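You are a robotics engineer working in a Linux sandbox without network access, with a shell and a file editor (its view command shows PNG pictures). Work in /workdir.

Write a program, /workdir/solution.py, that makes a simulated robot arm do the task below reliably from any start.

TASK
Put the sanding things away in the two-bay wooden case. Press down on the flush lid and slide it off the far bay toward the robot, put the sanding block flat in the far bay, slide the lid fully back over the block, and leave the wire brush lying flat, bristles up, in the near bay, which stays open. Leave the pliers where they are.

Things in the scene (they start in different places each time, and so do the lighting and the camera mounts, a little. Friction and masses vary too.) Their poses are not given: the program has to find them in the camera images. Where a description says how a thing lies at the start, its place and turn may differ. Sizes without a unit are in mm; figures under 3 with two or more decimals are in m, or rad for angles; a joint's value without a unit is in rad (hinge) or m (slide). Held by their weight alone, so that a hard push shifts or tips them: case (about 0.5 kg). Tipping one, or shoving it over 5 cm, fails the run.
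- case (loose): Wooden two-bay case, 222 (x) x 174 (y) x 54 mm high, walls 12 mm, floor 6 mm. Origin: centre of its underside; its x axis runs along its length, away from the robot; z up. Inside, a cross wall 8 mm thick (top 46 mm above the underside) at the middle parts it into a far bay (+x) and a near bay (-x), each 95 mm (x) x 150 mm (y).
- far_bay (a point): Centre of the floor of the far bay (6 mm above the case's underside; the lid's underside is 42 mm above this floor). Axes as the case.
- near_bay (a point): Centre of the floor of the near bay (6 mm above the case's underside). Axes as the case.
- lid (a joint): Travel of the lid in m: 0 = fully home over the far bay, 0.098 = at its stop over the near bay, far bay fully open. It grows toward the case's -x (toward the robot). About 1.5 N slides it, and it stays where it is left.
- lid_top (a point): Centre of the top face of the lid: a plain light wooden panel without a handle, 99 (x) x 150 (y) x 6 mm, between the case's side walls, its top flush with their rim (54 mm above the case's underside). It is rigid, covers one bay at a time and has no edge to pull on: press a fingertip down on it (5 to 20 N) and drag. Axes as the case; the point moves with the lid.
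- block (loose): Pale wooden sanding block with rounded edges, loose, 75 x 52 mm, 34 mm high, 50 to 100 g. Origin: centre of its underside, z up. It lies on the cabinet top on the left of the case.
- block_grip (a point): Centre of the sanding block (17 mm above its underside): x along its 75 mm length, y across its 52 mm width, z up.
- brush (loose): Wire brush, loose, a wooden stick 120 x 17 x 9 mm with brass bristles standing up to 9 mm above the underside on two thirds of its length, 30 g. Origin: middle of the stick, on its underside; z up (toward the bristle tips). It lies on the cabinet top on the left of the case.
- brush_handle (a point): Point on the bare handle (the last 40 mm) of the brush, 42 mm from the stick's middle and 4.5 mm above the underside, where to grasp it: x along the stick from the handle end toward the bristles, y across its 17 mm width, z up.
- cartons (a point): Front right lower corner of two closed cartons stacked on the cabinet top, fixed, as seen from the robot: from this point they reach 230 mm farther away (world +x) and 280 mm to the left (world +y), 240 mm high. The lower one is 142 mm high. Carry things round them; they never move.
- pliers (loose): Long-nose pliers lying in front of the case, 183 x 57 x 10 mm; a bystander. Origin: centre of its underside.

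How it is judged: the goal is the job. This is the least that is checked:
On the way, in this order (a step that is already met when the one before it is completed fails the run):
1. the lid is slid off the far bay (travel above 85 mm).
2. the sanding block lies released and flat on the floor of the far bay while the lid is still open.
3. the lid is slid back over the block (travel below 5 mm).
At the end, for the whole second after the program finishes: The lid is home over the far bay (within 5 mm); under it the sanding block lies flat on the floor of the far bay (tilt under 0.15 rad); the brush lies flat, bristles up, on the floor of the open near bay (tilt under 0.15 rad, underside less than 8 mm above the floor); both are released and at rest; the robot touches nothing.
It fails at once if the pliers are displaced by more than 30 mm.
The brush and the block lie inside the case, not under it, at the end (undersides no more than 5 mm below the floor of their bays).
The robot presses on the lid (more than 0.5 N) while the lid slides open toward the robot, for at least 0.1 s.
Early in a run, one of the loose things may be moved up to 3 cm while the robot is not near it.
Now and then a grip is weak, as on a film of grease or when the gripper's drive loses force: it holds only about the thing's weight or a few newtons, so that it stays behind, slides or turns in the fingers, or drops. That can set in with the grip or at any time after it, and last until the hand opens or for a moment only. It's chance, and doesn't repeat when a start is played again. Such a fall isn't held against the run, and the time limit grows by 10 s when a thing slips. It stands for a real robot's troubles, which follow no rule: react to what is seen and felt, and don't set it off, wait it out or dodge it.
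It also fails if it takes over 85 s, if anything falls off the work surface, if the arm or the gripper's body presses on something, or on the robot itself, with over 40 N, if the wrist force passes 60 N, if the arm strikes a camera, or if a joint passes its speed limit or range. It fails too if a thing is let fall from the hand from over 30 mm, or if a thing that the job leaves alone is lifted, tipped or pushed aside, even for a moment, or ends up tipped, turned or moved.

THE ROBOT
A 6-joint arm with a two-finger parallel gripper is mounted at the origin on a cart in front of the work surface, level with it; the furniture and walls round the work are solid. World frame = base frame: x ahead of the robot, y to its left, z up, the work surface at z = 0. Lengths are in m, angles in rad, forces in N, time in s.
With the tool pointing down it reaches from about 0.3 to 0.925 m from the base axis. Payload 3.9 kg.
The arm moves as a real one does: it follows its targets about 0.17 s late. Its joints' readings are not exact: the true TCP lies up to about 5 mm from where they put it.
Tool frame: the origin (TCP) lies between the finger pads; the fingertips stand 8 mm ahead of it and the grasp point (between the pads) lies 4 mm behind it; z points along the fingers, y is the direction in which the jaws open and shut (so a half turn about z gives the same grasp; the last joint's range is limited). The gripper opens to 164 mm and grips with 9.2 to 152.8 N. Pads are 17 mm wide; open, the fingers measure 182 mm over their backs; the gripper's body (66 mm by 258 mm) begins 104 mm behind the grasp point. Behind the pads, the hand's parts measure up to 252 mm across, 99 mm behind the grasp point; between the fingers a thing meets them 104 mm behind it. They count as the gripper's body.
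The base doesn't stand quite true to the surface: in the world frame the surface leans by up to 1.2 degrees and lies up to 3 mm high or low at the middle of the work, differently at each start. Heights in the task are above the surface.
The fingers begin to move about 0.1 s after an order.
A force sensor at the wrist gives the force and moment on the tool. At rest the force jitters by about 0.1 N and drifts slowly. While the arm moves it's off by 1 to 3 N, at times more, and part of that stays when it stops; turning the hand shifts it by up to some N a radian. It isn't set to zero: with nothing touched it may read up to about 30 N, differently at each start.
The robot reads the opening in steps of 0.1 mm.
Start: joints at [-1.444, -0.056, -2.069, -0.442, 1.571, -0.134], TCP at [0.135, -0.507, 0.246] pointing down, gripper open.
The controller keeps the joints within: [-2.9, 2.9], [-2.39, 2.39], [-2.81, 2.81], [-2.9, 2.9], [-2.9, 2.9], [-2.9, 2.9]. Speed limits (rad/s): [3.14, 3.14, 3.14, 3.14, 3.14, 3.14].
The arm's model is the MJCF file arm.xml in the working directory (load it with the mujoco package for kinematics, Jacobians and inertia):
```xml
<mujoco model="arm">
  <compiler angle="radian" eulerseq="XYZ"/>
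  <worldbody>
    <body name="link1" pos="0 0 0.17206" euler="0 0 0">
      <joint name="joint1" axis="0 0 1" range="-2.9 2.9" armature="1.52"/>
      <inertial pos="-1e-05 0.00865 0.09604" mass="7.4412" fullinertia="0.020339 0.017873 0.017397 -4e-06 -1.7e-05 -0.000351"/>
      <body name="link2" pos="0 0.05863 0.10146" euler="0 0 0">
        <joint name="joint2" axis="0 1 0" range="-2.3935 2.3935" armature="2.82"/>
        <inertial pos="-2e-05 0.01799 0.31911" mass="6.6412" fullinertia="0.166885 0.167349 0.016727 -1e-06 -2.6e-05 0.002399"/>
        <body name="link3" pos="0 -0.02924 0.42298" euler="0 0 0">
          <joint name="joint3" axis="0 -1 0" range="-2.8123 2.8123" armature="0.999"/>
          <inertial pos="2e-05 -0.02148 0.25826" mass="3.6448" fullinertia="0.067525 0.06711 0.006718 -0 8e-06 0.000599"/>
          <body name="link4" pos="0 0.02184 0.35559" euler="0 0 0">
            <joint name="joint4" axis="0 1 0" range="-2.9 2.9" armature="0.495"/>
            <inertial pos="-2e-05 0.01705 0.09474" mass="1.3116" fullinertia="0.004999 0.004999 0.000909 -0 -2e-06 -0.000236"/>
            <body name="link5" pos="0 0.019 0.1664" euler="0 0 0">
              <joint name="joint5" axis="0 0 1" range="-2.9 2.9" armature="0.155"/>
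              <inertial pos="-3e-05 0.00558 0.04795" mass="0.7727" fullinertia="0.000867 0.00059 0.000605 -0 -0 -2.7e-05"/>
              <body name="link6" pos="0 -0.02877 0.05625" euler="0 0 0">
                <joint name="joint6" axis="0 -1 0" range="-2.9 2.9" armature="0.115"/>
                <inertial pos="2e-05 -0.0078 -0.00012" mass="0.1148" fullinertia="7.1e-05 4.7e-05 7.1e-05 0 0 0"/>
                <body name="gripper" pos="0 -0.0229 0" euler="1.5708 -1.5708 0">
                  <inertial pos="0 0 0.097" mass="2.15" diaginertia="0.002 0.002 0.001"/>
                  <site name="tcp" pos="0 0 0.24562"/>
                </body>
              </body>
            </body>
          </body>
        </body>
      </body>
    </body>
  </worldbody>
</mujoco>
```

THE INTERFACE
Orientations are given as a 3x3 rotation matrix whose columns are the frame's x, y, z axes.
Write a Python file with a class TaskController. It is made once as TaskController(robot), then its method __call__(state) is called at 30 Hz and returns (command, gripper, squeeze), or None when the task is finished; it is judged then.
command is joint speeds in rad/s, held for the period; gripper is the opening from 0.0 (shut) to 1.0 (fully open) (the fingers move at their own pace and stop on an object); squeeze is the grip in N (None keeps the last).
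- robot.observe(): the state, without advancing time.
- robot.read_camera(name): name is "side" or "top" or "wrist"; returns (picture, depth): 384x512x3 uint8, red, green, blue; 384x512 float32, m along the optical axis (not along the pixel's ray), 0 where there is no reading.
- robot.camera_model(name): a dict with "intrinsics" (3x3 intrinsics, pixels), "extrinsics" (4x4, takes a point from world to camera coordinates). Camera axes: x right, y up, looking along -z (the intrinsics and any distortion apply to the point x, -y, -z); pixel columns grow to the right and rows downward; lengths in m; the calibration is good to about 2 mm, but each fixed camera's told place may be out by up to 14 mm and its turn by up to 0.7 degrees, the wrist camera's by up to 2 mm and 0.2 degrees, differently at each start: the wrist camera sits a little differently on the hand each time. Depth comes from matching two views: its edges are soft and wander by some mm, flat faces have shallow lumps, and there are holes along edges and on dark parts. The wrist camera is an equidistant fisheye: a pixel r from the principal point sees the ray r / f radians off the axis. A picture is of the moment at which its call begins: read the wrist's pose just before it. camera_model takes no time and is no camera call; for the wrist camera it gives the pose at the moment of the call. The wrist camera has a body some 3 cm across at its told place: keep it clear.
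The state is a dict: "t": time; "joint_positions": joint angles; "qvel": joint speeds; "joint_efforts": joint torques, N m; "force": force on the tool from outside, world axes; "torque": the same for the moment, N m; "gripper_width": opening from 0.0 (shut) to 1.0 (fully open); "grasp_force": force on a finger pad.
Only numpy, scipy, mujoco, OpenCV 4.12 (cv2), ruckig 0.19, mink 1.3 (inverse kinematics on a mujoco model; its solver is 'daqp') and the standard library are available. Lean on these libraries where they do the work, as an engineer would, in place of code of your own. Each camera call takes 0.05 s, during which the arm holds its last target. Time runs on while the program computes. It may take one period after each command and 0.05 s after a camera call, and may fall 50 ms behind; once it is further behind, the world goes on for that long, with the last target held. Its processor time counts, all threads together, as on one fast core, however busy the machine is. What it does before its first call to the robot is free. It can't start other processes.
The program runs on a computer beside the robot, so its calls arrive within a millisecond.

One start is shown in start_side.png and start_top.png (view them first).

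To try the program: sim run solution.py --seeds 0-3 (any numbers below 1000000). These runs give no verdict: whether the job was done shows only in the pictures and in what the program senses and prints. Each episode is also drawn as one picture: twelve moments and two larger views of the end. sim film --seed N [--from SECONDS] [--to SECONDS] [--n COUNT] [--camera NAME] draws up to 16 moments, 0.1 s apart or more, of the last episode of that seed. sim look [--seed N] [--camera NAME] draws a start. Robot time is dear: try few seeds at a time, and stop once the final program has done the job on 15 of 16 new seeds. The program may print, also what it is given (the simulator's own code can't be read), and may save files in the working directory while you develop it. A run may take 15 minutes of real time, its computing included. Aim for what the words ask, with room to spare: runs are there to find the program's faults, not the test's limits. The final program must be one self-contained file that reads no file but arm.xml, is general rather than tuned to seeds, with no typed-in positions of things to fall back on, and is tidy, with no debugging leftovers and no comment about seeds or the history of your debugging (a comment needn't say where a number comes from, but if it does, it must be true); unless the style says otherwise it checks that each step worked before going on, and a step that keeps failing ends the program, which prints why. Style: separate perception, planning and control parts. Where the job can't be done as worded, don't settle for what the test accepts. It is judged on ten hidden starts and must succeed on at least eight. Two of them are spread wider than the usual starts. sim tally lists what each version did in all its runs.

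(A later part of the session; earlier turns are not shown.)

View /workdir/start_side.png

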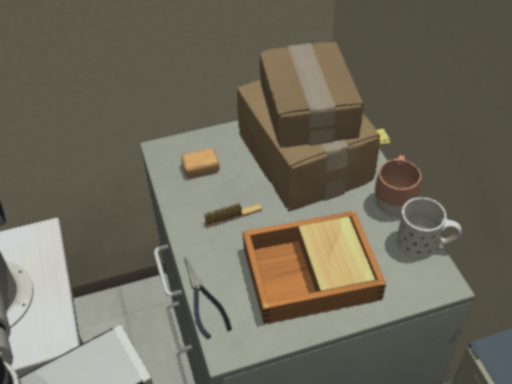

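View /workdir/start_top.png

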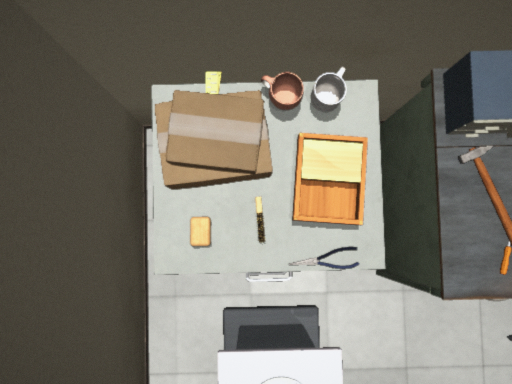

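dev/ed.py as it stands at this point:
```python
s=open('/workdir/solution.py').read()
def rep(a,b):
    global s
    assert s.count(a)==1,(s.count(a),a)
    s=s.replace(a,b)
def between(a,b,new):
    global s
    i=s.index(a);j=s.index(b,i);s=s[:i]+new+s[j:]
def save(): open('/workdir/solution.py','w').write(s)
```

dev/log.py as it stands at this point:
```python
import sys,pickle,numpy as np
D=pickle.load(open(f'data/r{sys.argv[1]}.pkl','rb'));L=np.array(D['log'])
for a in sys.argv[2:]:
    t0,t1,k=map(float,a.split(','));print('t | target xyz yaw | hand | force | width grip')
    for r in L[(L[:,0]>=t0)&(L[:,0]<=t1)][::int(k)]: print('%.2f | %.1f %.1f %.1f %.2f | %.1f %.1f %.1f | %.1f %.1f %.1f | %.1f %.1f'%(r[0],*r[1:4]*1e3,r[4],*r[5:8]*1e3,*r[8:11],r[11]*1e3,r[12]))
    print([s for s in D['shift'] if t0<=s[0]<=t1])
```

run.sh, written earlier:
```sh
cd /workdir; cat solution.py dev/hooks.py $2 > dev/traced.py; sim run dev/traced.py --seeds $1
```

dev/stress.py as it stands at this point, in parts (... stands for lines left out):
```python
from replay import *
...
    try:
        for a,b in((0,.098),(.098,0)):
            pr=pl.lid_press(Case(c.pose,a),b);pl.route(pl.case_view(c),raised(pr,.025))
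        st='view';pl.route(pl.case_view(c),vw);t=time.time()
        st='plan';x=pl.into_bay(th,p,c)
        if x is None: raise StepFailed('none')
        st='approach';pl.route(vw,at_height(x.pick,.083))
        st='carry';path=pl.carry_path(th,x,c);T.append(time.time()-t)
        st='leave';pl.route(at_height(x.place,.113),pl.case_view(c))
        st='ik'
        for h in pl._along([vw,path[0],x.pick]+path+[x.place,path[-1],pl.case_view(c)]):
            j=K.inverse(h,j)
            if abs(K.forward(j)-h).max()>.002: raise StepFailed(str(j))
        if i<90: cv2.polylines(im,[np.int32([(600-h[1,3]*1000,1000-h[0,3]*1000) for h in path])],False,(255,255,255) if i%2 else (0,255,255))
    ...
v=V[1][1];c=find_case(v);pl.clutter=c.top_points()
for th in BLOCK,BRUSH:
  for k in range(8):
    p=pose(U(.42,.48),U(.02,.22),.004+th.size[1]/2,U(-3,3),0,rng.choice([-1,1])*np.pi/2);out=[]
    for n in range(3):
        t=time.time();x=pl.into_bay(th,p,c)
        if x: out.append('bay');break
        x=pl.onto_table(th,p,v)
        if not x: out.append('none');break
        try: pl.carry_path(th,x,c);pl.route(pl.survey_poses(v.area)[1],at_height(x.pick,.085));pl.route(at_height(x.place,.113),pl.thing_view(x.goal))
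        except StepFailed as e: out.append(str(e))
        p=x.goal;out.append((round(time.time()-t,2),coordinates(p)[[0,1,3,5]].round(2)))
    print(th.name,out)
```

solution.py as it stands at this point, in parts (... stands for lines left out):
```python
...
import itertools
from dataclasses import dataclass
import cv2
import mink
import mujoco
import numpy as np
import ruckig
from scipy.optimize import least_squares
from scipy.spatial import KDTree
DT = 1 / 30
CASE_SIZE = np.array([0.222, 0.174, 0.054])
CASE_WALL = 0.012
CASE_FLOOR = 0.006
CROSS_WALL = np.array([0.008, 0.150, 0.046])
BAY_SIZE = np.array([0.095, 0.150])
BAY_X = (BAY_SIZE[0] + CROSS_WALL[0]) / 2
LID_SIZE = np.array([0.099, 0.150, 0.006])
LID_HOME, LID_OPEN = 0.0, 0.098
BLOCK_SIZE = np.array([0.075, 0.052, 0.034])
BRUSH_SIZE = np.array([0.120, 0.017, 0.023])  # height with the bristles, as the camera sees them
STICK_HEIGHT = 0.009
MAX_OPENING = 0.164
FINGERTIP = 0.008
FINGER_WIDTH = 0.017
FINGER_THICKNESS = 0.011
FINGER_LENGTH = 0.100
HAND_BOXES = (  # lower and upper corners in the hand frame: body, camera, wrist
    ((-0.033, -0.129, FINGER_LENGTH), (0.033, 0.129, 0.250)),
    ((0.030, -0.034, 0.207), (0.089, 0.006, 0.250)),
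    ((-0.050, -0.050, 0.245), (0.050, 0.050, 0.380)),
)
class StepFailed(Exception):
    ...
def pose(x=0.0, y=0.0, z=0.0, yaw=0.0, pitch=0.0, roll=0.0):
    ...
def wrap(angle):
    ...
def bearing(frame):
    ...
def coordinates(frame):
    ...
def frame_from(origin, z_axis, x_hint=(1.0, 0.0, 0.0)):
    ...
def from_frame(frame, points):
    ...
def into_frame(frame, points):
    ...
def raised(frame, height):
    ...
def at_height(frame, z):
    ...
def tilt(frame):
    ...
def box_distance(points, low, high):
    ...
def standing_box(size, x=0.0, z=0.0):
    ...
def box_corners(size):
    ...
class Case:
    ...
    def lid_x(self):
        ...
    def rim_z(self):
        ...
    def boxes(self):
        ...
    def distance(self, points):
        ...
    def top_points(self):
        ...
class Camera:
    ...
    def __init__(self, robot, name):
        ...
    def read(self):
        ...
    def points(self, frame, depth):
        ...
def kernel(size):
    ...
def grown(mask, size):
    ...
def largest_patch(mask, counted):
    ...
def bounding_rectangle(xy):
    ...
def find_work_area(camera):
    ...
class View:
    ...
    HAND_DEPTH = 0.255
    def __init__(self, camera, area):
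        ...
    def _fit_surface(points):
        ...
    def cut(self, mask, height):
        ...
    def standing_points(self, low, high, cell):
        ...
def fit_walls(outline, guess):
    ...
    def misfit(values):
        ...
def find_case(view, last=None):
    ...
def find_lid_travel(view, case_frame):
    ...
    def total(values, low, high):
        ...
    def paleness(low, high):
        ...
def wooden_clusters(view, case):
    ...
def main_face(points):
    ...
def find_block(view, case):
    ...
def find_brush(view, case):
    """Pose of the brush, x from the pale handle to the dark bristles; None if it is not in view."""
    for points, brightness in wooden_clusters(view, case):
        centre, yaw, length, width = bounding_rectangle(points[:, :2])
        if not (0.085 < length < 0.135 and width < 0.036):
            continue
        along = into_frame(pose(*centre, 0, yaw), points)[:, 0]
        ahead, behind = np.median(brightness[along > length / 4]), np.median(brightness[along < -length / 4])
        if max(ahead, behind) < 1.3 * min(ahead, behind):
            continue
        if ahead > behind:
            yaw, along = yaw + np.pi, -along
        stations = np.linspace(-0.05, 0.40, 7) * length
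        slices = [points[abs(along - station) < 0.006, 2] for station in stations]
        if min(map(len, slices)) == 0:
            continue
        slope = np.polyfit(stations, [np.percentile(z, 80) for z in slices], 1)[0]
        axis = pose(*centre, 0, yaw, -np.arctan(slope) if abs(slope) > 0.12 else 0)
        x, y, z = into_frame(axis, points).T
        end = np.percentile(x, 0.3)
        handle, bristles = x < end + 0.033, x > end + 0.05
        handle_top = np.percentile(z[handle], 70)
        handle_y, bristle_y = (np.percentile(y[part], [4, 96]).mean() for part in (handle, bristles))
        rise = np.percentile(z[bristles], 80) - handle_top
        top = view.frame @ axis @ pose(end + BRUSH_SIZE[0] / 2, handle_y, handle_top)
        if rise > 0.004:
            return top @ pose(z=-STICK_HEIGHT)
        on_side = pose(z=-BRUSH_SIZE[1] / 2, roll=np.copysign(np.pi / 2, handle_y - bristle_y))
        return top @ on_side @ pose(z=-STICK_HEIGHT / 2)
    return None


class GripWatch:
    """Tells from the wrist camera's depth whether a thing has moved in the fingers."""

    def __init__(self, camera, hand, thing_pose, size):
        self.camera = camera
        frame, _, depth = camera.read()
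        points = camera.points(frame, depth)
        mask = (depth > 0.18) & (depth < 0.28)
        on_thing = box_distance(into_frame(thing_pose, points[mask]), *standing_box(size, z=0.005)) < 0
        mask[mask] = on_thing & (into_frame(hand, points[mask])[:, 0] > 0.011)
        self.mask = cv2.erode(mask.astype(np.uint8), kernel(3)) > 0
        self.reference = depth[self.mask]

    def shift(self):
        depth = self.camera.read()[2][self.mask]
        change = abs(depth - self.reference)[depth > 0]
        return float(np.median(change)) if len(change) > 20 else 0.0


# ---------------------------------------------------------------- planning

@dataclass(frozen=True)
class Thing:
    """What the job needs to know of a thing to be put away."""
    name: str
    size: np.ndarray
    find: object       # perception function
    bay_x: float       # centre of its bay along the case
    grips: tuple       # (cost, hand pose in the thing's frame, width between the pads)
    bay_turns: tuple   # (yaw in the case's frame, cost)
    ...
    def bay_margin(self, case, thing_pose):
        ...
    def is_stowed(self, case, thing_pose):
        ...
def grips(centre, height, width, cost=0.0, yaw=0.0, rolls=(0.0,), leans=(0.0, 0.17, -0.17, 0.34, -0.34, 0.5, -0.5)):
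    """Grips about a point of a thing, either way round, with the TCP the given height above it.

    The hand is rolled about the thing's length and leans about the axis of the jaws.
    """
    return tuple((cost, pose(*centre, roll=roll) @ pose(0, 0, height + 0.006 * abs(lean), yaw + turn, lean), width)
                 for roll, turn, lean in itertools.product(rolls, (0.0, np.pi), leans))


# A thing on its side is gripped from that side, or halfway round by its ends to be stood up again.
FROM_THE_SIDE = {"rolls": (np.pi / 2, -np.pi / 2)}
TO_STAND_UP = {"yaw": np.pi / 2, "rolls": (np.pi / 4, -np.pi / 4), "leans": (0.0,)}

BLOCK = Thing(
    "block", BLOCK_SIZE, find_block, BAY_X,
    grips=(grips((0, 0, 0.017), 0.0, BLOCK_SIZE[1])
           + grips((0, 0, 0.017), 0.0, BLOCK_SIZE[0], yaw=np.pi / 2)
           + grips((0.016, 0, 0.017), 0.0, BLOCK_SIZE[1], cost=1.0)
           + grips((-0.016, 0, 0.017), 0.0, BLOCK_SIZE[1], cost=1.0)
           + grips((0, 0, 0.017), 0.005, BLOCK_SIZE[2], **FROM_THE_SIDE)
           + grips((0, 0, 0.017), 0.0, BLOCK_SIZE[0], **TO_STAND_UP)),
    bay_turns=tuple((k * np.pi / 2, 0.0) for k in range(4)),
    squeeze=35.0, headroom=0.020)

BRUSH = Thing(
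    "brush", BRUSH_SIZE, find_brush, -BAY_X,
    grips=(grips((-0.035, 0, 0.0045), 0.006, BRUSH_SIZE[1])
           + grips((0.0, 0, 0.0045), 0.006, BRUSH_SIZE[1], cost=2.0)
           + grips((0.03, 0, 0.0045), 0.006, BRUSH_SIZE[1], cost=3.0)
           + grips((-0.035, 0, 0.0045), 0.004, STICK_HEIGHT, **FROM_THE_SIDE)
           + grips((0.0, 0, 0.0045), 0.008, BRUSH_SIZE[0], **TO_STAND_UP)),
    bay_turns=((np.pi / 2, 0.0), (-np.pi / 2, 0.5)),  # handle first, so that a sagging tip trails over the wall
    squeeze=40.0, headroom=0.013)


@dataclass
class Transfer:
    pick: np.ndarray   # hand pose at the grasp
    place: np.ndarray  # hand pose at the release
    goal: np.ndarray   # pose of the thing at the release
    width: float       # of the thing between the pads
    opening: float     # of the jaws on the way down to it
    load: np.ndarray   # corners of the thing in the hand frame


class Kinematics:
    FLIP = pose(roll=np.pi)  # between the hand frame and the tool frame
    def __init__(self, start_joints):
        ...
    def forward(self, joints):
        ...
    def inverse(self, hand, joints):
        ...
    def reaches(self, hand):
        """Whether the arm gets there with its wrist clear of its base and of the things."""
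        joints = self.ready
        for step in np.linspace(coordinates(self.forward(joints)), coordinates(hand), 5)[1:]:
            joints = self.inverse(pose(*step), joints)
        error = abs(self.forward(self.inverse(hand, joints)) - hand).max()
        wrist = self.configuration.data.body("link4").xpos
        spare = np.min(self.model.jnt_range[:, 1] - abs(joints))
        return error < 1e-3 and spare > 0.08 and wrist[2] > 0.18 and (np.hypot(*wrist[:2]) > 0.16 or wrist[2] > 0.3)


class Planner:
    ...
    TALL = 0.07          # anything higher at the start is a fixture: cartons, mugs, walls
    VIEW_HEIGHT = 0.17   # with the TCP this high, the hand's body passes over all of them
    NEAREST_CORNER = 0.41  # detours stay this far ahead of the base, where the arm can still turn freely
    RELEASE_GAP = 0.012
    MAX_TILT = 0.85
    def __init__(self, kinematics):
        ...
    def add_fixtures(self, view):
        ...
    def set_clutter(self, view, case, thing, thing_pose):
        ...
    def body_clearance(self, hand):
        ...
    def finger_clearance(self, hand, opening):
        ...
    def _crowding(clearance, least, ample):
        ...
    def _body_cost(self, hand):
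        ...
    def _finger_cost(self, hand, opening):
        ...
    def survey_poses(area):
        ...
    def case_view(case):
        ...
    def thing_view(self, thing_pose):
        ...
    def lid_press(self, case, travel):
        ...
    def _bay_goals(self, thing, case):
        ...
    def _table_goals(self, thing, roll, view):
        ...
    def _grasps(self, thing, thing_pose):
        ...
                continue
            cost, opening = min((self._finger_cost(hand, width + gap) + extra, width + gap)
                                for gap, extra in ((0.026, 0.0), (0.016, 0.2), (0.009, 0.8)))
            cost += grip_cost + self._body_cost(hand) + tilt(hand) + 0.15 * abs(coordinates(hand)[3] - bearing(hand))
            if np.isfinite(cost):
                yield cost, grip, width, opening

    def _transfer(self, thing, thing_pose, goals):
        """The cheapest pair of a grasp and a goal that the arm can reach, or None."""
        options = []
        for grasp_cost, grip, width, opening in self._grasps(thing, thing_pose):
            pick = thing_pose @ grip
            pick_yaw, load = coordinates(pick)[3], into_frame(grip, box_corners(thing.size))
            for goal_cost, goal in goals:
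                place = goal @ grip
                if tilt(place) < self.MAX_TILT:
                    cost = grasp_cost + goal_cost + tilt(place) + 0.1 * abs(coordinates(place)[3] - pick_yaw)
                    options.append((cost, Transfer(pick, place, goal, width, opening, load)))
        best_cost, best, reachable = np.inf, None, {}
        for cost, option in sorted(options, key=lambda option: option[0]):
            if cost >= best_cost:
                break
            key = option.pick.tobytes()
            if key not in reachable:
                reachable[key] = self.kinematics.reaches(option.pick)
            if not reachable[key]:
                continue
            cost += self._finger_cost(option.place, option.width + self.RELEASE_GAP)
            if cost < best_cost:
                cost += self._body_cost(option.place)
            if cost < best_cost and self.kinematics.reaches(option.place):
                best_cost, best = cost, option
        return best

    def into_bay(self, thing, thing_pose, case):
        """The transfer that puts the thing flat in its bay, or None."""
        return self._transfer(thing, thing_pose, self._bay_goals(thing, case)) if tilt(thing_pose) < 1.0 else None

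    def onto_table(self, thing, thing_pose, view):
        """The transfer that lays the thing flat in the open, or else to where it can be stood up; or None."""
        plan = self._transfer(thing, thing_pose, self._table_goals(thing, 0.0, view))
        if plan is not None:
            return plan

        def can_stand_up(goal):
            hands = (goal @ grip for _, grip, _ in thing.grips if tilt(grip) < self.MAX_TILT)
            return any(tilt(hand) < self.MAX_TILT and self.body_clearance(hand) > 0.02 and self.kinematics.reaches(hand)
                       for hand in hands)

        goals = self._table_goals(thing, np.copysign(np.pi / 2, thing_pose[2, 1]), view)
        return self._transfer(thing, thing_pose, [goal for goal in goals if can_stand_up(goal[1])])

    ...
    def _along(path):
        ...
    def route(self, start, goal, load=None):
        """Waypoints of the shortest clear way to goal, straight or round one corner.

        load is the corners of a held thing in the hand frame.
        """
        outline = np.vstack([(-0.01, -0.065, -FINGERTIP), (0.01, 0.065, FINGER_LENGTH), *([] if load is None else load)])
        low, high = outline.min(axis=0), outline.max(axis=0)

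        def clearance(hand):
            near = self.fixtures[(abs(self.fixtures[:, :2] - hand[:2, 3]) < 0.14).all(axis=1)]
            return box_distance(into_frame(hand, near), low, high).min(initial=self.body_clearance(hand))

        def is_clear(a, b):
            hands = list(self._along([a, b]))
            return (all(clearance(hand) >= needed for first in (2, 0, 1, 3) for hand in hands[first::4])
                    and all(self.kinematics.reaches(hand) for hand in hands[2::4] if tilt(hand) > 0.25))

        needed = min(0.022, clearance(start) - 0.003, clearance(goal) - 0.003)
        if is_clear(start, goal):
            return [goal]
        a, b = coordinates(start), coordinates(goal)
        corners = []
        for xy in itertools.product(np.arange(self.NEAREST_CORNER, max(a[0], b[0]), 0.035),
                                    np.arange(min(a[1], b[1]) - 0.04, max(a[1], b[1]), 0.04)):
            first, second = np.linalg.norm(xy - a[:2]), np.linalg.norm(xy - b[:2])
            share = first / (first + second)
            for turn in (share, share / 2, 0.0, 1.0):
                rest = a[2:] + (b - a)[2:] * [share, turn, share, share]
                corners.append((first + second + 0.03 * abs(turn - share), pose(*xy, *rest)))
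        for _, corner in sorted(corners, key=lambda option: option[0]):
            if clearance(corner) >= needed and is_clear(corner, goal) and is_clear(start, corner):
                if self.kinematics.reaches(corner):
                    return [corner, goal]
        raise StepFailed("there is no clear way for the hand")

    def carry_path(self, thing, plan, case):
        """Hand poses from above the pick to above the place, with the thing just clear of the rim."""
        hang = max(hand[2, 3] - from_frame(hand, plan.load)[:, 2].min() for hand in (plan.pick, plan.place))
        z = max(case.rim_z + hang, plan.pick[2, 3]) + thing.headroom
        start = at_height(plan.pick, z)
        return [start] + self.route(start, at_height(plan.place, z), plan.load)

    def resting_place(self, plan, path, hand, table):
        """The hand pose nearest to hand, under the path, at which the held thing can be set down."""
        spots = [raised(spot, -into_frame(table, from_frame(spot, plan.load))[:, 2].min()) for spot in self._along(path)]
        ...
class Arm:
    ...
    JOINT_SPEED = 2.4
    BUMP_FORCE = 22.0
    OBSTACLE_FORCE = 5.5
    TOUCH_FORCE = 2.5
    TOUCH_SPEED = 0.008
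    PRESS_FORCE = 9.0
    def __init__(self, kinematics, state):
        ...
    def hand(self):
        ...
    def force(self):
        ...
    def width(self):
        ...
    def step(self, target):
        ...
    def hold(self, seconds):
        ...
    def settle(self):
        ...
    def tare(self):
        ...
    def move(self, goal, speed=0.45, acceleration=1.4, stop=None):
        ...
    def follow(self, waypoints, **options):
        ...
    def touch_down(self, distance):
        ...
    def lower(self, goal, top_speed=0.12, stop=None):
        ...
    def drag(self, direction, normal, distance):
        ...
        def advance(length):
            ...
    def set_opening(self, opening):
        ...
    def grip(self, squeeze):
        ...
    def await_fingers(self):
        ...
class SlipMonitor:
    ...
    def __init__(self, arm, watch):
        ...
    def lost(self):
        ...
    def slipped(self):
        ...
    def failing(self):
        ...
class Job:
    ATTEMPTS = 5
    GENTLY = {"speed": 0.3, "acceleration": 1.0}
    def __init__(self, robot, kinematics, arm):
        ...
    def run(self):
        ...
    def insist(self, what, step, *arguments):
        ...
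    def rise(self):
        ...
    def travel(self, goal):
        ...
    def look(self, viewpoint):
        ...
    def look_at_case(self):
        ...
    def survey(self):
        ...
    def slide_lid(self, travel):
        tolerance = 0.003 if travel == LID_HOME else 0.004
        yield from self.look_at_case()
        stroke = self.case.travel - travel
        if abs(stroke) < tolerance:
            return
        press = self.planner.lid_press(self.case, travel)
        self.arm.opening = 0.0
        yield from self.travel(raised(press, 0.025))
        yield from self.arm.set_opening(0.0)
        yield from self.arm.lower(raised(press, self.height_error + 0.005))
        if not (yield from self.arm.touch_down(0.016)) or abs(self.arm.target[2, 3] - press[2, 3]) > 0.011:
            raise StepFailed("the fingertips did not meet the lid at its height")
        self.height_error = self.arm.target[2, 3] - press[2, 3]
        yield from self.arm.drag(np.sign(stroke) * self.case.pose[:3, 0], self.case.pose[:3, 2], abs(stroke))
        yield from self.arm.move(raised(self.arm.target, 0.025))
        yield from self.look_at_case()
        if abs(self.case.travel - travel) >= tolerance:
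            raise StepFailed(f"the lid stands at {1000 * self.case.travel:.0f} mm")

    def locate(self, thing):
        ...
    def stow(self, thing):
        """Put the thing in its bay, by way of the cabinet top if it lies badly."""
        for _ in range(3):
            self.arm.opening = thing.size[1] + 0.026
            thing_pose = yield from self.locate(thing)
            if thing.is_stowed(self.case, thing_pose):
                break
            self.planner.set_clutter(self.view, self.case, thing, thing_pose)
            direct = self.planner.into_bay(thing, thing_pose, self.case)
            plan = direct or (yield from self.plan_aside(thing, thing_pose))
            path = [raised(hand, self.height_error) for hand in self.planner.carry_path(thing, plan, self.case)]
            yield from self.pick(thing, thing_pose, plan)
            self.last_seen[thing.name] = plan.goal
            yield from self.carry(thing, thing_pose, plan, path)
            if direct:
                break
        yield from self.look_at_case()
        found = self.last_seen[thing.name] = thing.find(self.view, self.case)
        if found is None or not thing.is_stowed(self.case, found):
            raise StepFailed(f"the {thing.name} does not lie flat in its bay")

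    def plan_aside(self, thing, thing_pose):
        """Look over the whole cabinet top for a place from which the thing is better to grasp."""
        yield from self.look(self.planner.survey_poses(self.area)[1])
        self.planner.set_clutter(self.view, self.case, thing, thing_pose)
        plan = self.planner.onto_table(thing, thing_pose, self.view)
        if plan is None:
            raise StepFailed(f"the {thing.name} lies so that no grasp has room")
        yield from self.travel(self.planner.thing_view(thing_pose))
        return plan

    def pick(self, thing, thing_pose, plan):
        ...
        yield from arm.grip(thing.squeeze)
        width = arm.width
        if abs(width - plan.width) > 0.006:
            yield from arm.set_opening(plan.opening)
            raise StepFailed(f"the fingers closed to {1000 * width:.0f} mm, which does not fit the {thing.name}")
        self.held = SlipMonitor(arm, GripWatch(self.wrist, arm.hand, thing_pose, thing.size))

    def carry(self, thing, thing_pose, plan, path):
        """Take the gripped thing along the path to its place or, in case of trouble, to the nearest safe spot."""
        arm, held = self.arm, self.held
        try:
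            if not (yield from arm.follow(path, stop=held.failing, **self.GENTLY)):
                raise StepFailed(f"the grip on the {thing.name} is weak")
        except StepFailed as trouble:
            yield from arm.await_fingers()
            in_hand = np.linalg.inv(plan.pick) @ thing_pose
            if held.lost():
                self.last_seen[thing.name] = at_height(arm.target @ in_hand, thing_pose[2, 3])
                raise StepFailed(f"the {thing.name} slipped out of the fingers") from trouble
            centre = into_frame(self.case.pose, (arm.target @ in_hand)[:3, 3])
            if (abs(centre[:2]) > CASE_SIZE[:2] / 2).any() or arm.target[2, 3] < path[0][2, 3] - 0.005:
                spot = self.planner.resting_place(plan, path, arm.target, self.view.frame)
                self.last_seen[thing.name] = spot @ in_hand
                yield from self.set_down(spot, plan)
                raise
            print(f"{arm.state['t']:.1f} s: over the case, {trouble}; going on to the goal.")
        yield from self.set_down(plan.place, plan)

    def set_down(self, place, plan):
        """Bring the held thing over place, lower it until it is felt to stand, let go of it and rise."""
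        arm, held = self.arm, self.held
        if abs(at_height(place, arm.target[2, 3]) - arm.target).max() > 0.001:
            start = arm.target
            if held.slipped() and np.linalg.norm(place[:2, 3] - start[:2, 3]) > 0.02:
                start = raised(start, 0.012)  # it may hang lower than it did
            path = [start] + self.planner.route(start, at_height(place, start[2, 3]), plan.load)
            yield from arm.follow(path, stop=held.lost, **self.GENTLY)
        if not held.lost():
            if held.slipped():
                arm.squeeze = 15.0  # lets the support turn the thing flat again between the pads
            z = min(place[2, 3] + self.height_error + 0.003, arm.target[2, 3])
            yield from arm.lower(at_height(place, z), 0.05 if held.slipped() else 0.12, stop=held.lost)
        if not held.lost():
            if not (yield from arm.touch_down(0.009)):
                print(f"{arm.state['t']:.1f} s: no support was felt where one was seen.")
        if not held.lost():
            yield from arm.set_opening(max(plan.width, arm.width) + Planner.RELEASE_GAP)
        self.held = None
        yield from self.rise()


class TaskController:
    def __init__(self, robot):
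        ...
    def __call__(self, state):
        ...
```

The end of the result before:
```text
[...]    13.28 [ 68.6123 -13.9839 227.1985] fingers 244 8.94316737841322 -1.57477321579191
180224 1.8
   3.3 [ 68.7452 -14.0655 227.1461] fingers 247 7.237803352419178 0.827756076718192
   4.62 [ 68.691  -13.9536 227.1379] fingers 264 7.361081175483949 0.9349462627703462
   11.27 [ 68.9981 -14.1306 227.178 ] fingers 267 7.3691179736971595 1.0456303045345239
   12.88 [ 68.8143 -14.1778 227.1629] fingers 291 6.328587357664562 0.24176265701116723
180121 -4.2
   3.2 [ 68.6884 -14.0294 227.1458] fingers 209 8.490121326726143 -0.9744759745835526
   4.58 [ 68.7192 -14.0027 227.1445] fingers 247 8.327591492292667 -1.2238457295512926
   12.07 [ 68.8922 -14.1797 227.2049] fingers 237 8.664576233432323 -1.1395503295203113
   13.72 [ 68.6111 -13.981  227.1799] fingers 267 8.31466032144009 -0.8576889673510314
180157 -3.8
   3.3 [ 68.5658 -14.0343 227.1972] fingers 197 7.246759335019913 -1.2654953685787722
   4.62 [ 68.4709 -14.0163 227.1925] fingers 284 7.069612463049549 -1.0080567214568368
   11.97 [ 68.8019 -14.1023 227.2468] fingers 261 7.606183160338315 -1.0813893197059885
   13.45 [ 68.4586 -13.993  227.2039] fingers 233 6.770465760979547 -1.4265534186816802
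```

```bash
cd /workdir/dev; python - <<'E'
from ed import *
rep('''    bay_x: float       # centre of its bay along the case
''','''    bay_x: float       # centre of its bay along the case
    lid_travel: float  # at which that bay is open
''')
rep('find_block, BAY_X,','find_block, BAY_X, LID_OPEN,')
rep('find_brush, -BAY_X,','find_brush, -BAY_X, LID_HOME,')
rep('''            if thing.is_stowed(self.case, thing_pose):
                break
            self.planner.set_clutter(self.view, self.case, thing, thing_pose)
            direct = self.planner.into_bay(thing, thing_pose, self.case)
''','''            bay_open = abs(self.case.travel - thing.lid_travel) < 0.007
            top = from_frame(thing_pose, box_corners(thing.size))[:, 2].max()
            if not bay_open and top < self.case.rim_z - LID_SIZE[2]:  # a fall has knocked the lid
                yield from self.slide_lid(thing.lid_travel)
                continue
            if thing.is_stowed(self.case, thing_pose):
                break
            self.planner.set_clutter(self.view, self.case, thing, thing_pose)
            direct = bay_open and self.planner.into_bay(thing, thing_pose, self.case)
''')
rep('''        """Put the thing in its bay, by way of the cabinet top if it lies badly."""
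        for _ in range(3):''','''        """Put the thing in its bay, by way of the cabinet top if it lies badly."""
        for _ in range(self.ATTEMPTS):''')
rep('touch_down(0.016)) or abs(self.arm.target[2, 3] - press[2, 3]) > 0.011','touch_down(0.018)) or abs(self.arm.target[2, 3] - press[2, 3]) > 0.013')
save()
E
cd ..; bash dev/run.sh 4 | grep -v ' case '
```

```text
seed 4: ran (45.54 s, 0.24 s of it while the program computed)
  peaks (forces smoothed over 0.04 s; joint_speed as a share of its limit): {'wrist_N': 12.54, 'joint_speed': 0.75}
  printed:
    3.2 block (array([ 0.5018,  0.1519,  0.0059, -0.6464,  0.0015, -0.007 ]), 'margin -256.4', 'z -0.7')
    3.2 brush (array([ 0.4245, -0.0225,  0.0066, -3.1303, -0.0054,  0.0046]), 'margin -153.3', 'z -1.2')
      touch 7.72 True after 6.6 of 18
    13.47 block (array([ 0.4954,  0.1701,  0.0057, -0.6234,  0.002 , -0.0044]), 'margin -275.5', 'z 0.5')
      plan 0.05s [-0.621 -0.498 -0.005] [-0.1557 -0.4954 -0.0082] 0.052 0.078 clr [0.03 0.03 0.02]
      touch 22.36 True after 4.0 of 9
    24.66 block (array([ 0.6447, -0.1696,  0.0118, -0.2126,  0.0044, -0.0074]), 'margin 7.6', 'z 5.2')
      touch 27.73 True after 4.5 of 18
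    33.21 brush (array([ 0.4252, -0.0239,  0.0073, -3.095 , -0.0057,  0.0051]), 'margin -153.9', 'z 0.4')
      plan 0.04s [ 0.0466  0.0057 -0.0051] [-1.7299 -0.0072 -0.0042] 0.017 0.043 clr [0.03 0.03 0.02]
      touch 41.38 True after 3.4 of 9
    44.01 brush (array([ 0.5498, -0.1542,  0.0123,  1.4001,  0.0072,  0.0041]), 'margin 13.8', 'z 5.3')
    Done: the block is under the closed lid and the brush lies in the near bay.
    id 924761 herr -1.0 max shift 0.8 {257, 1994}
seed 4 drawn, picture: /workdir/pics/film_16_4.png
1 run
```

View /workdir/pics/film_16_4.png

```bash
cd /workdir; sim film --seed 4 --from 15 --to 22 --n 6 --camera side
```

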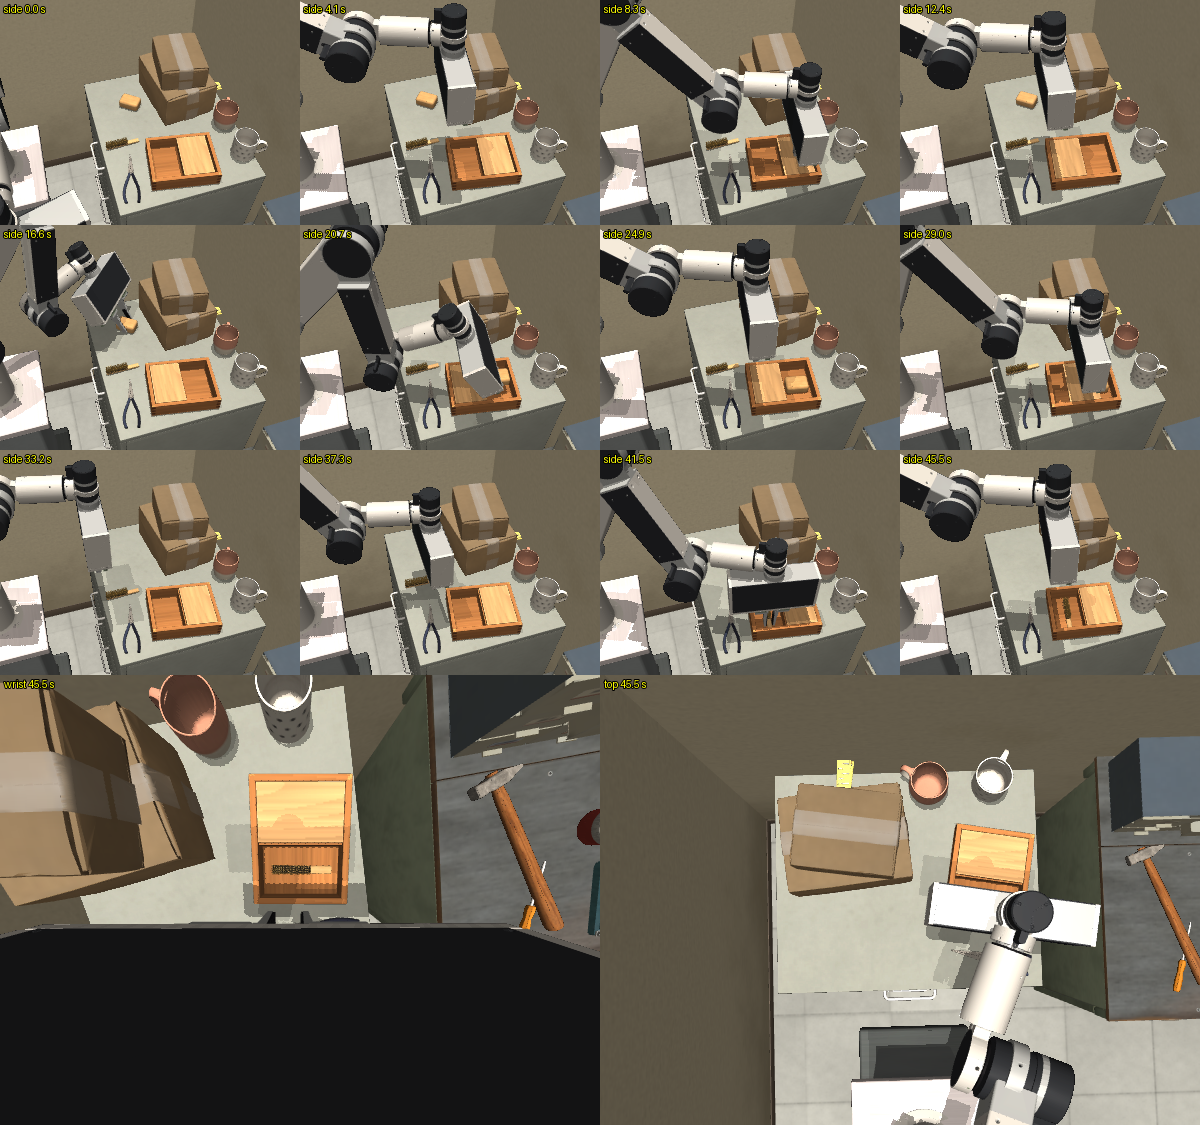

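```text
picture: /workdir/pics/part_2_4.png
```

```bash
cd /workdir/dev; python - <<'E'
from ed import *
rep('''        return error < 1e-3 and spare > 0.08 and wrist[2] > 0.18 and (np.hypot(*wrist[:2]) > 0.16 or wrist[2] > 0.3)
''','''        clear = wrist[2] > 0.18 and (np.hypot(*wrist[:2]) > 0.175 or wrist[2] > 0.33)
        return error < 1e-3 and spare > 0.12 and clear
''')
save()
E
cd ..; OMP_NUM_THREADS=1 python dev/stress.py | grep -v '^b.... \['
cat > dev/side.py <<'E'

_stow=Job.stow
def _stow2(s,th):
    if th is BRUSH and 'tipped' not in _S:
        _S['tipped']=1
        p=yield from s.locate(th)
        yield from s.look(s.planner.survey_poses(s.area)[1]); s.planner.set_clutter(s.view,s.case,th,p)
        plan=s.planner._transfer(th,p,s.planner._table_goals(th,np.pi/2,s.view)+s.planner._table_goals(th,-np.pi/2,s.view))
        yield from s.travel(s.planner.thing_view(p))
        path=s.planner.carry_path(th,plan,s.case)
        yield from s.pick(th,p,plan); yield from s.carry(th,p,plan,path); s.last_seen[th.name]=None; print('TIPPED',_t())
    yield from _stow(s,th)
Job.stow=_stow2
def _run(s):
    yield from s.survey(); yield from s.look_at_case(); s.height_error=-.001
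    yield from s.insist('brush',s.stow,BRUSH); print('ok')
Job.run=_run
E
bash dev/run.sh 5 dev/side.py | grep -v ' case '; bash dev/run.sh 7,8,9 dev/drop.py | grep -v ' case '
```

```text
6141
brush carry there is no clear way for the hand [ 0.5988 -0.1917  0.1687] [0.4621 0.1759 2.3029]
brush carry there is no clear way for the hand [ 0.6332 -0.1476 -0.3275] [ 0.4746  0.2282 -2.394 ]
block carry there is no clear way for the hand [ 0.5784 -0.1734 -0.1714] [ 0.4995  0.1041 -0.7431]
brush carry there is no clear way for the hand [ 0.5718 -0.1915  0.0168] [ 0.4574  0.2418 -2.3232]
brush carry there is no clear way for the hand [ 0.6386 -0.1626 -0.0044] [ 0.4886  0.1204 -2.2529]
191 5 [0.1457 0.2988 0.529 ]
seed 5: stopped at 8.67 s: the program stopped with an error, or used up its computing time (8.67 s)
  peaks (forces smoothed over 0.04 s; joint_speed as a share of its limit): {'wrist_N': 4.04, 'joint_speed': 0.43}
  printed:
    Traceback (most recent call last):
      File "/workdir/dev/traced.py", line 1202, in __call__
        try: o=super().__call__(st)
               ~~~~~~~~~~~~~~~~^^^^
      File "/workdir/dev/traced.py", line 1156, in __call__
        speeds = next(self.steps, None)
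      File "/workdir/dev/traced.py", line 1238, in _run
        yield from s.insist('brush',s.stow,BRUSH); print('ok')
        ^^^^^^^^^^^^^^^^^^^^^^^^^^^^^^^^^^^^^^^^^
      File "/workdir/dev/traced.py", line 971, in insist
        return (yield from step(*arguments))
                ^^^^^^^^^^^^^^^^^^^^^^^^^^^
      File "/workdir/dev/traced.py", line 1232, in _stow2
        path=s.planner.carry_path(th,plan,s.case)
      File "/workdir/dev/traced.py", line 738, in carry_path
        hang = max(hand[2, 3] - from_frame(hand, plan.load)[:, 2].min() for hand in (plan.pick, plan.place))
                                                                                     ^^^^^^^^^
    AttributeError: 'NoneType' object has no attribute 'pick'
    3.33 block (array([ 0.5071,  0.0137,  0.0002, -0.2708, -0.0029,  0.0167]), 'margin -141.4', 'z -0.7')
    3.33 brush (array([ 0.4158,  0.1794,  0.0018,  2.5789, -0.002 , -0.0168]), 'margin -280.9', 'z -1.0')
    6.23 brush (array([ 0.4178,  0.1823,  0.0035,  2.553 , -0.0042, -0.0195]), 'margin -287.6', 'z 1.3')
      no plan 0.05s
    id 229973 herr -1.0 max shift 0 set()
seed 5 drawn, picture: /workdir/pics/film_17_5.png
1 run
seed 7: ran (50.68 s, 0.23 s of it while the program computed)
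  peaks (forces smoothed over 0.04 s; joint_speed as a share of its limit): {'wrist_N': 33.02, 'joint_speed': 0.76}
  printed:
    drop offsets [np.float64(0.04199088340010741), np.float64(0.06315347092345397)]
    3.4 block (array([ 0.4804,  0.1296,  0.0055,  0.2262, -0.017 ,  0.0102]), 'margin -214.9', 'z -0.4')
    3.4 brush (array([ 0.5094,  0.0301,  0.0051,  2.6718,  0.0065, -0.0187]), 'margin -111.4', 'z 0.1')
      touch 7.97 True after 7.2 of 18
    13.65 block (array([ 0.4786,  0.1321,  0.0061,  0.1808, -0.0177,  0.0125]), 'margin -218.6', 'z 0.8')
      plan 0.06s [ 0.1808 -0.0177  0.0125] [-0.1018 -0.0128  0.0134] 0.052 0.078 clr [0.03   0.0267 0.02  ]
    DROP 18.8 [ 0.5482 -0.0958  0.0936]
    19.8 s: attempt 1 to put the block away failed: the block slipped out of the fingers.
    22.2 block (array([ 0.5537, -0.116 ,  0.057 ,  0.058 , -0.0149,  0.0122]), 'margin -57.9', 'z 53.5')
      plan 0.10s [ 0.058  -0.0149  0.0122] [-0.1028 -0.013   0.0135] 0.052 0.078 clr [0.03   0.0268 0.0085]
      touch 28.4 True after 3.9 of 9
    30.5 block (array([ 0.6173, -0.141 ,  0.0093, -0.102 , -0.0126,  0.0135]), 'margin 9.0', 'z 5.4')
      touch 33.63 True after 4.7 of 18
    38.78 brush (array([ 0.5106,  0.032 ,  0.0046,  2.6691,  0.007 , -0.0195]), 'margin -116.5', 'z 0.0')
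      plan 0.04s [-0.4794 -0.347   0.0208] [-1.6763 -0.3265  0.0135] 0.017 0.043 clr [0.0244 0.03   0.02  ]
    DROP 44.2833 [ 0.4871 -0.0674  0.0817]
    45.0 s: attempt 1 to put the brush away failed: the brush slipped out of the fingers.
    48.2 brush (array([ 0.5031, -0.1241,  0.0079,  1.9509, -0.0063, -0.018 ]), 'margin -0.6', 'z 5.3')
    49.15 brush (array([ 0.5029, -0.1247,  0.008 ,  1.957 , -0.0058, -0.0182]), 'margin -1.0', 'z 5.5')
    Done: the block is under the closed lid and the brush lies in the near bay.
    id 243104 herr -1.9 max shift 0.9 {922, 2419, 2599}
seed 8: ran (62.95 s, 0.4 s of it while the program computed)
  peaks (forces smoothed over 0.04 s; joint_speed as a share of its limit): {'wrist_N': 11.22, 'joint_speed': 0.68}
  printed:
    drop offsets [np.float64(0.11917463622500361), np.float64(0.06777013992694184)]
    3.17 block (array([ 0.5025,  0.0701,  0.0076, -0.0295,  0.0003, -0.0052]), 'margin -205.0', 'z -1.0')
    3.17 brush (array([0.4601, 0.1666, 0.007 , 2.9028, 0.0008, 0.0051]), 'margin -303.1', 'z -1.1')
      touch 8.22 True after 10.9 of 18
    14.13 block (array([ 0.5014,  0.0737,  0.0066, -0.1046, -0.0011, -0.0037]), 'margin -217.4', 'z 0.8')
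      plan 0.06s [-0.104  -0.171  -0.0038] [ 0.124  -0.1687 -0.0074] 0.052 0.078 clr [0.03 0.03 0.02]
    DROP 18.9667 [ 0.543  -0.0615  0.0946]
    20.0 s: attempt 1 to put the block away failed: the block slipped out of the fingers.
    22.65 block (array([ 0.5334, -0.021 ,  0.0066, -0.1196, -0.0004, -0.006 ]), 'margin -119.8', 'z 0.0')
      plan 0.08s [-0.1186 -0.1704 -0.0061] [ 0.1233 -0.1684 -0.0074] 0.052 0.078 clr [0.03 0.03 0.02]
      touch 30.57 True after 4.4 of 9
    32.67 block (array([ 0.6705, -0.1671,  0.013 ,  0.0986,  0.0007, -0.0073]), 'margin 8.2', 'z 5.5')
      touch 35.77 True after 4.5 of 18
    41.46 brush (array([0.4613, 0.1716, 0.0067, 2.8409, 0.0011, 0.0021]), 'margin -317.9', 'z 1.7')
      plan 0.04s [-0.3003 -0.1711 -0.0021] [-1.4507 -0.1774 -0.0011] 0.017 0.043 clr [0.03 0.03 0.02]
    DROP 47.5667 [ 0.5272 -0.1152  0.0816]
    48.4 s: attempt 1 to put the brush away failed: the brush slipped out of the fingers.
    51.5 brush (array([ 0.5588, -0.1341,  0.0389,  2.6641, -0.4118,  0.007 ]), 'margin -11.4', 'z 31.6')
      plan 0.03s [-0.4742 -0.0882 -0.0064] [-1.4496 -0.5073 -0.0015] 0.017 0.043 clr [0.03  0.03  0.003]
      touch 58.75 True after 3.2 of 9
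    61.42 brush (array([ 0.5713, -0.1805,  0.0133,  1.7228,  0.0072,  0.0013]), 'margin 12.6', 'z 5.6')
    Done: the block is under the closed lid and the brush lies in the near bay.
    id 242950 herr -5.4 max shift 0.7 {136, 234, 2419, 2483}
seed 9: ran (61.06 s, 0.42 s of it while the program computed)
  peaks (forces smoothed over 0.04 s; joint_speed as a share of its limit): {'wrist_N': 14.73, 'joint_speed': 0.56}
  printed:
    drop offsets [np.float64(0.10534300920607205), np.float64(0.07805792177386739)]
    3.27 block (array([ 0.4627,  0.1052,  0.005 ,  0.4718,  0.0076, -0.0062]), 'margin -208.3', 'z -0.6')
    3.27 brush (array([ 0.474 ,  0.2635,  0.0035,  3.041 , -0.003 ,  0.0094]), 'margin -347.2', 'z -0.6')
      touch 8.34 True after 9.2 of 18
    14.16 block (array([ 0.462 ,  0.1103,  0.0051,  0.4945,  0.0064, -0.0047]), 'margin -216.0', 'z 1.1')
      plan 0.07s [ 0.4945  0.0064 -0.0047] [ 0.1175  0.005  -0.0105] 0.052 0.078 clr [0.03   0.0297 0.02  ]
    DROP 18.8667 [ 0.5425 -0.0309  0.0938]
    19.5 s: over the case, the grip on the block is weak; going on to the goal.
    20.2 s: attempt 1 to put the block away failed: the hand ran into something.
    22.73 block (array([ 0.5945, -0.1277,  0.0586,  0.3201,  0.0077, -0.0089]), 'margin -45.6', 'z 52.5')
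      plan 0.10s [ 0.3201  0.0077 -0.0089] [ 0.1167  0.0049 -0.0103] 0.052 0.078 clr [0.03   0.0299 0.0075]
      touch 29.33 True after 5.1 of 9
    31.4 block (array([ 0.6492, -0.1502,  0.0115,  0.1156,  0.0051, -0.0106]), 'margin 9.2', 'z 5.3')
      touch 34.7 True after 4.3 of 18
    40.68 brush (array([ 0.4783,  0.2701,  0.0039,  3.0313, -0.0031,  0.0048]), 'margin -356.7', 'z 1.7')
      plan 0.04s [-0.1103  0.0031 -0.0048] [-1.4535 -0.0104 -0.0053] 0.017 0.043 clr [0.0229 0.03   0.02  ]
    DROP 46.3917 [ 0.5143 -0.0629  0.0813]
    47.1 s: attempt 1 to put the brush away failed: the brush slipped out of the fingers.
    49.79 brush (array([ 0.476 , -0.0806,  0.0604, -3.2576, -0.0029,  0.0116]), 'margin -74.1', 'z 54.3')
      plan 0.04s [-0.116   0.0029 -0.0116] [-1.4536 -0.0104 -0.0051] 0.017 0.043 clr [0.03   0.03   0.0028]
      touch 56.89 True after 3.4 of 9
    59.52 brush (array([ 0.5458, -0.1374,  0.0119,  1.689 ,  0.0106,  0.0054]), 'margin 12.2', 'z 5.5')
    Done: the block is under the closed lid and the brush lies in the near bay.
    id 243147 herr -3.6 max shift 21.9 {224, 2497, 2493, 207}
seed 7 drawn, picture: /workdir/pics/film_20_7.png
seed 8 drawn, picture: /workdir/pics/film_20_8.png
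seed 9 drawn, picture: /workdir/pics/film_20_9.png
3 run
```

```bash
cd /workdir; python - <<'E'
import pickle,numpy as np
for i in('243104','243147'):
    L=np.array(pickle.load(open(f'data/r{i}.pkl','rb'))['log']);n=np.linalg.norm(L[:,8:11],axis=1);print(L[n>15,0])
E
python dev/log.py 243147 18.8,20,2; python dev/log.py 243104 40.6,41.9,2
cd dev; python - <<'E'
from ed import *
between('        best_cost, best, reachable =','    def into_bay','''        options.sort(key=lambda option: option[0])
        usable = {}
        while (plan := self._cheapest(options, usable)) is not None:
            plan.path = self._carry_path(thing, plan, case)
            if plan.path is not None:
                return plan
            usable[plan.pick.tobytes()] = False
        return None

    def _cheapest(self, options, usable):
        """The best of the sorted transfers once the room at the goal is counted. usable notes which picks are."""
        best_cost, best = np.inf, None
        for cost, option in options:
            if cost >= best_cost:
                break
            key = option.pick.tobytes()
            if key not in usable:
                usable[key] = self.kinematics.reaches(option.pick)
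            if not usable[key]:
                continue
            cost += self._finger_cost(option.place, option.width + self.RELEASE_GAP)
            if cost < best_cost:
                cost += self._body_cost(option.place)
            if cost < best_cost and self.kinematics.reaches(option.place):
                best_cost, best = cost, option
        return best

''')
rep('usable notes which picks are."""','usable caches the picks\' verdicts."""')
rep('''def _transfer(self, thing, thing_pose, goals):
        """The cheapest pair of a grasp and a goal that the arm can reach, or None."""''','''def _transfer(self, thing, thing_pose, goals, case):
        """The cheapest pair of a grasp and a goal with a clear way between them, or None."""''')
rep('''        return self._transfer(thing, thing_pose, self._bay_goals(thing, case)) if tilt(thing_pose) < 1.0 else None
''','''        if tilt(thing_pose) > 1.0:
            return None
        return self._transfer(thing, thing_pose, self._bay_goals(thing, case), case)
''')
rep('def onto_table(self, thing, thing_pose, view)','def onto_table(self, thing, thing_pose, case, view)')
rep('onto_table(thing, thing_pose, self.view)','onto_table(thing, thing_pose, self.case, self.view)')
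rep('self._table_goals(thing, 0.0, view))','self._table_goals(thing, 0.0, view), case)')
rep('if can_stand_up(goal[1])])','if can_stand_up(goal[1])], case)')
rep('def carry_path(','def _carry_path(')
rep('just clear of the rim."""','just clear of the rim; or None."""')
rep('''        return [start] + self.route(start, at_height(plan.place, z), plan.load)
''','''        try:
            return [start] + self.route(start, at_height(plan.place, z), plan.load)
        except StepFailed:
            return None
''')
rep('''    load: np.ndarray   # corners of the thing in the hand frame
''','''    load: np.ndarray   # corners of the thing in the hand frame
    path: list = None  # hand poses along which it is carried
''')
rep('''            path = [raised(hand, self.height_error) for hand in self.planner.carry_path(thing, plan, self.case)]
''','')
rep('self.carry(thing, thing_pose, plan, path)','self.carry(thing, thing_pose, plan)')
rep('def carry(self, thing, thing_pose, plan, path)','def carry(self, thing, thing_pose, plan)')
rep('''        arm, held = self.arm, self.held
        try:''','''        arm, held = self.arm, self.held
        path = [raised(hand, self.height_error) for hand in plan.path]
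        try:''')
rep('''            if clearance(corner) >= needed and is_clear(corner, goal) and is_clear(start, corner):
                if self.kinematics.reaches(corner):
''','''            if clearance(corner) >= needed and is_clear(corner, goal):
                if self.kinematics.reaches(corner) and is_clear(start, corner):
''')
save()
E
cd ..; sed -i 's/path=pl.carry_path(th,x,c)/path=x.path/; s/pl.carry_path(th,x,c);//; s/onto_table(th,p,v)/onto_table(th,p,c,v)/' dev/stress.py;  OMP_NUM_THREADS=1 python dev/stress.py | grep -v '^block \['
```

```text
[19.3167 19.35   19.3833 19.4167 19.45   19.4833 19.5167 19.55   19.5833
 19.6167 19.65   19.6833 19.7167 19.75   19.7833 19.8167 19.85   19.8833
 19.9167 19.95  ]
[19.8167 19.8833 37.2333]
t | target xyz yaw | hand | force | width grip
18.80 | 558.0 -59.5 93.3 0.38 | 534.7 -16.3 93.8 | 2.2 -5.0 -0.8 | 50.8 35.0
18.87 | 568.1 -77.5 93.3 0.37 | 542.5 -30.9 93.8 | -0.8 4.0 -0.1 | 50.8 35.0
18.93 | 576.0 -91.5 93.3 0.36 | 550.9 -46.0 93.6 | -0.3 4.1 -0.4 | 50.8 35.0
19.00 | 581.4 -101.0 93.3 0.35 | 560.3 -62.3 93.7 | -0.9 0.4 0.0 | 52.4 0.0
19.07 | 584.7 -106.1 93.3 0.35 | 569.0 -77.6 93.9 | 1.6 -2.4 0.7 | 54.3 0.0
19.13 | 585.8 -107.4 93.3 0.35 | 575.8 -90.1 93.9 | -0.3 -2.1 0.0 | 54.7 0.1
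19.20 | 585.8 -107.4 93.3 0.35 | 580.7 -98.8 93.8 | -1.0 -2.7 1.0 | 54.8 0.2
19.27 | 585.8 -107.4 93.3 0.35 | 583.5 -103.6 93.7 | 0.4 -0.8 0.9 | 53.1 0.3
19.33 | 585.8 -107.4 93.3 0.35 | 584.9 -105.8 93.7 | 0.3 -1.3 1.8 | 45.6 6.3
19.40 | 585.8 -107.4 93.3 0.35 | 585.7 -106.7 93.9 | -0.7 0.7 4.0 | 43.9 28.2
19.47 | 585.8 -107.4 93.3 0.35 | 586.0 -107.0 93.9 | -0.6 1.2 3.8 | 43.9 28.2
19.58 | 585.8 -107.4 93.8 0.35 | 586.2 -107.2 93.9 | -0.9 1.1 4.6 | 43.9 28.5
19.65 | 585.8 -107.4 96.9 0.35 | 586.2 -107.2 93.8 | -1.1 1.5 4.8 | 43.9 28.6
19.72 | 585.8 -107.4 101.5 0.35 | 586.1 -107.3 93.9 | 0.1 1.1 4.1 | 43.9 28.5
19.78 | 585.8 -107.4 104.8 0.35 | 585.8 -107.3 95.0 | 0.1 1.4 5.3 | 42.3 27.7
19.85 | 586.4 -107.2 96.9 0.35 | 586.8 -107.3 99.0 | -0.2 2.9 9.2 | 26.1 10.8
19.92 | 586.4 -107.2 96.9 0.35 | 587.3 -107.5 101.2 | 0.3 -0.9 1.5 | 8.3 0.0
19.98 | 586.4 -107.2 96.9 0.35 | 586.8 -107.4 99.6 | -0.5 0.1 0.1 | 2.0 0.0
[(19.5, 21.9, 2497)]
t | target xyz yaw | hand | force | width grip
40.60 | 510.4 31.8 26.0 -0.48 | 509.8 31.8 44.2 | -1.2 -0.1 -1.3 | 43.1 0.0
40.67 | 510.4 31.8 22.7 -0.48 | 509.6 31.8 36.8 | -1.1 -0.2 -1.2 | 43.1 0.0
40.73 | 510.4 31.8 20.4 -0.48 | 509.5 31.8 30.8 | -0.9 0.0 -0.9 | 43.1 0.0
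40.80 | 510.4 31.8 18.8 -0.48 | 509.4 31.8 26.2 | -0.0 0.6 -0.9 | 43.1 0.0
40.87 | 510.4 31.8 17.7 -0.48 | 509.6 31.8 22.9 | 0.3 0.1 -1.4 | 43.1 0.0
40.93 | 510.4 31.8 17.0 -0.48 | 509.8 31.8 20.7 | 0.2 -0.1 -0.6 | 43.1 0.0
41.00 | 510.4 31.8 16.4 -0.48 | 510.1 31.8 19.2 | 0.3 -0.4 -0.5 | 43.1 0.0
41.07 | 510.4 31.8 15.9 -0.48 | 510.2 31.8 18.1 | -0.1 0.0 -0.4 | 43.1 0.0
41.13 | 510.4 31.8 15.4 -0.48 | 510.4 31.8 17.3 | -0.1 -0.1 0.2 | 43.1 0.0
41.20 | 510.4 31.8 15.3 -0.48 | 510.4 31.8 16.7 | -0.1 -0.1 0.2 | 43.1 0.0
41.27 | 510.4 31.8 15.3 -0.48 | 510.5 31.8 16.2 | -0.4 -0.2 0.4 | 43.1 0.0
41.33 | 510.4 31.8 15.3 -0.48 | 510.5 31.8 15.8 | -0.2 -0.0 0.0 | 43.1 0.0
41.40 | 510.4 31.8 15.3 -0.48 | 510.5 31.8 15.6 | -0.3 0.0 -0.1 | 43.1 0.0
41.47 | 510.4 31.8 15.3 -0.48 | 510.5 31.8 15.5 | -0.2 -0.1 -0.0 | 43.1 0.0
41.53 | 510.4 31.8 15.3 -0.48 | 510.5 31.8 15.5 | -0.3 -0.1 0.1 | 41.3 0.0
41.60 | 510.4 31.8 15.3 -0.48 | 510.5 31.8 15.5 | -0.2 -0.1 0.1 | 33.8 0.0
41.67 | 510.4 31.8 15.3 -0.48 | 510.5 31.8 15.5 | -0.2 0.0 0.0 | 24.4 0.0
41.73 | 510.4 31.8 15.3 -0.48 | 510.5 31.8 15.5 | -0.1 0.1 -0.0 | 16.1 40.2
41.80 | 510.4 31.8 15.3 -0.48 | 510.5 31.8 15.5 | -0.3 -0.0 0.2 | 16.1 40.0
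41.87 | 510.4 31.8 15.3 -0.48 | 510.5 31.8 15.5 | -0.3 -0.1 0.3 | 16.1 40.0
[]
6141
196 0 [0.1616 0.3304 4.2458]
brush [(0.12, array([ 0.45,  0.09,  0.52, -1.57])), (0.24, array([ 0.45,  0.09,  0.52, -1.57])), (0.25, array([ 0.45,  0.09,  0.52, -1.57]))]
brush [(0.11, array([ 0.45,  0.09,  0.52, -1.57])), (0.27, array([ 0.45,  0.09,  0.52, -1.57])), (0.26, array([ 0.45,  0.09,  0.52, -1.57]))]
brush [(0.16, array([ 0.45,  0.09, -2.62,  1.57])), (0.27, array([ 0.45,  0.09, -2.62,  1.57])), (0.26, array([ 0.45,  0.09, -2.62,  1.57]))]
brush [(0.24, array([ 0.45,  0.09,  0.52, -1.57])), (0.27, array([ 0.45,  0.09,  0.52, -1.57])), (0.26, array([ 0.45,  0.09,  0.52, -1.57]))]
brush [(0.11, array([ 0.45,  0.09,  0.52, -1.57])), (0.25, array([ 0.45,  0.09,  0.52, -1.57])), (0.26, array([ 0.45,  0.09,  0.52, -1.57]))]
brush [(0.12, array([ 0.45,  0.13, -2.62,  1.57])), (0.32, array([ 0.45,  0.09, -2.62,  1.57])), (0.27, array([ 0.45,  0.09, -2.62,  1.57]))]
brush [(0.13, array([ 0.45,  0.09,  0.52, -1.57])), (0.25, array([ 0.45,  0.09,  0.52, -1.57])), (0.25, array([ 0.45,  0.09,  0.52, -1.57]))]
brush [(0.11, array([ 0.45,  0.09,  0.52, -1.57])), (0.27, array([ 0.45,  0.09,  0.52, -1.57])), (0.26, array([ 0.45,  0.09,  0.52, -1.57]))]
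```

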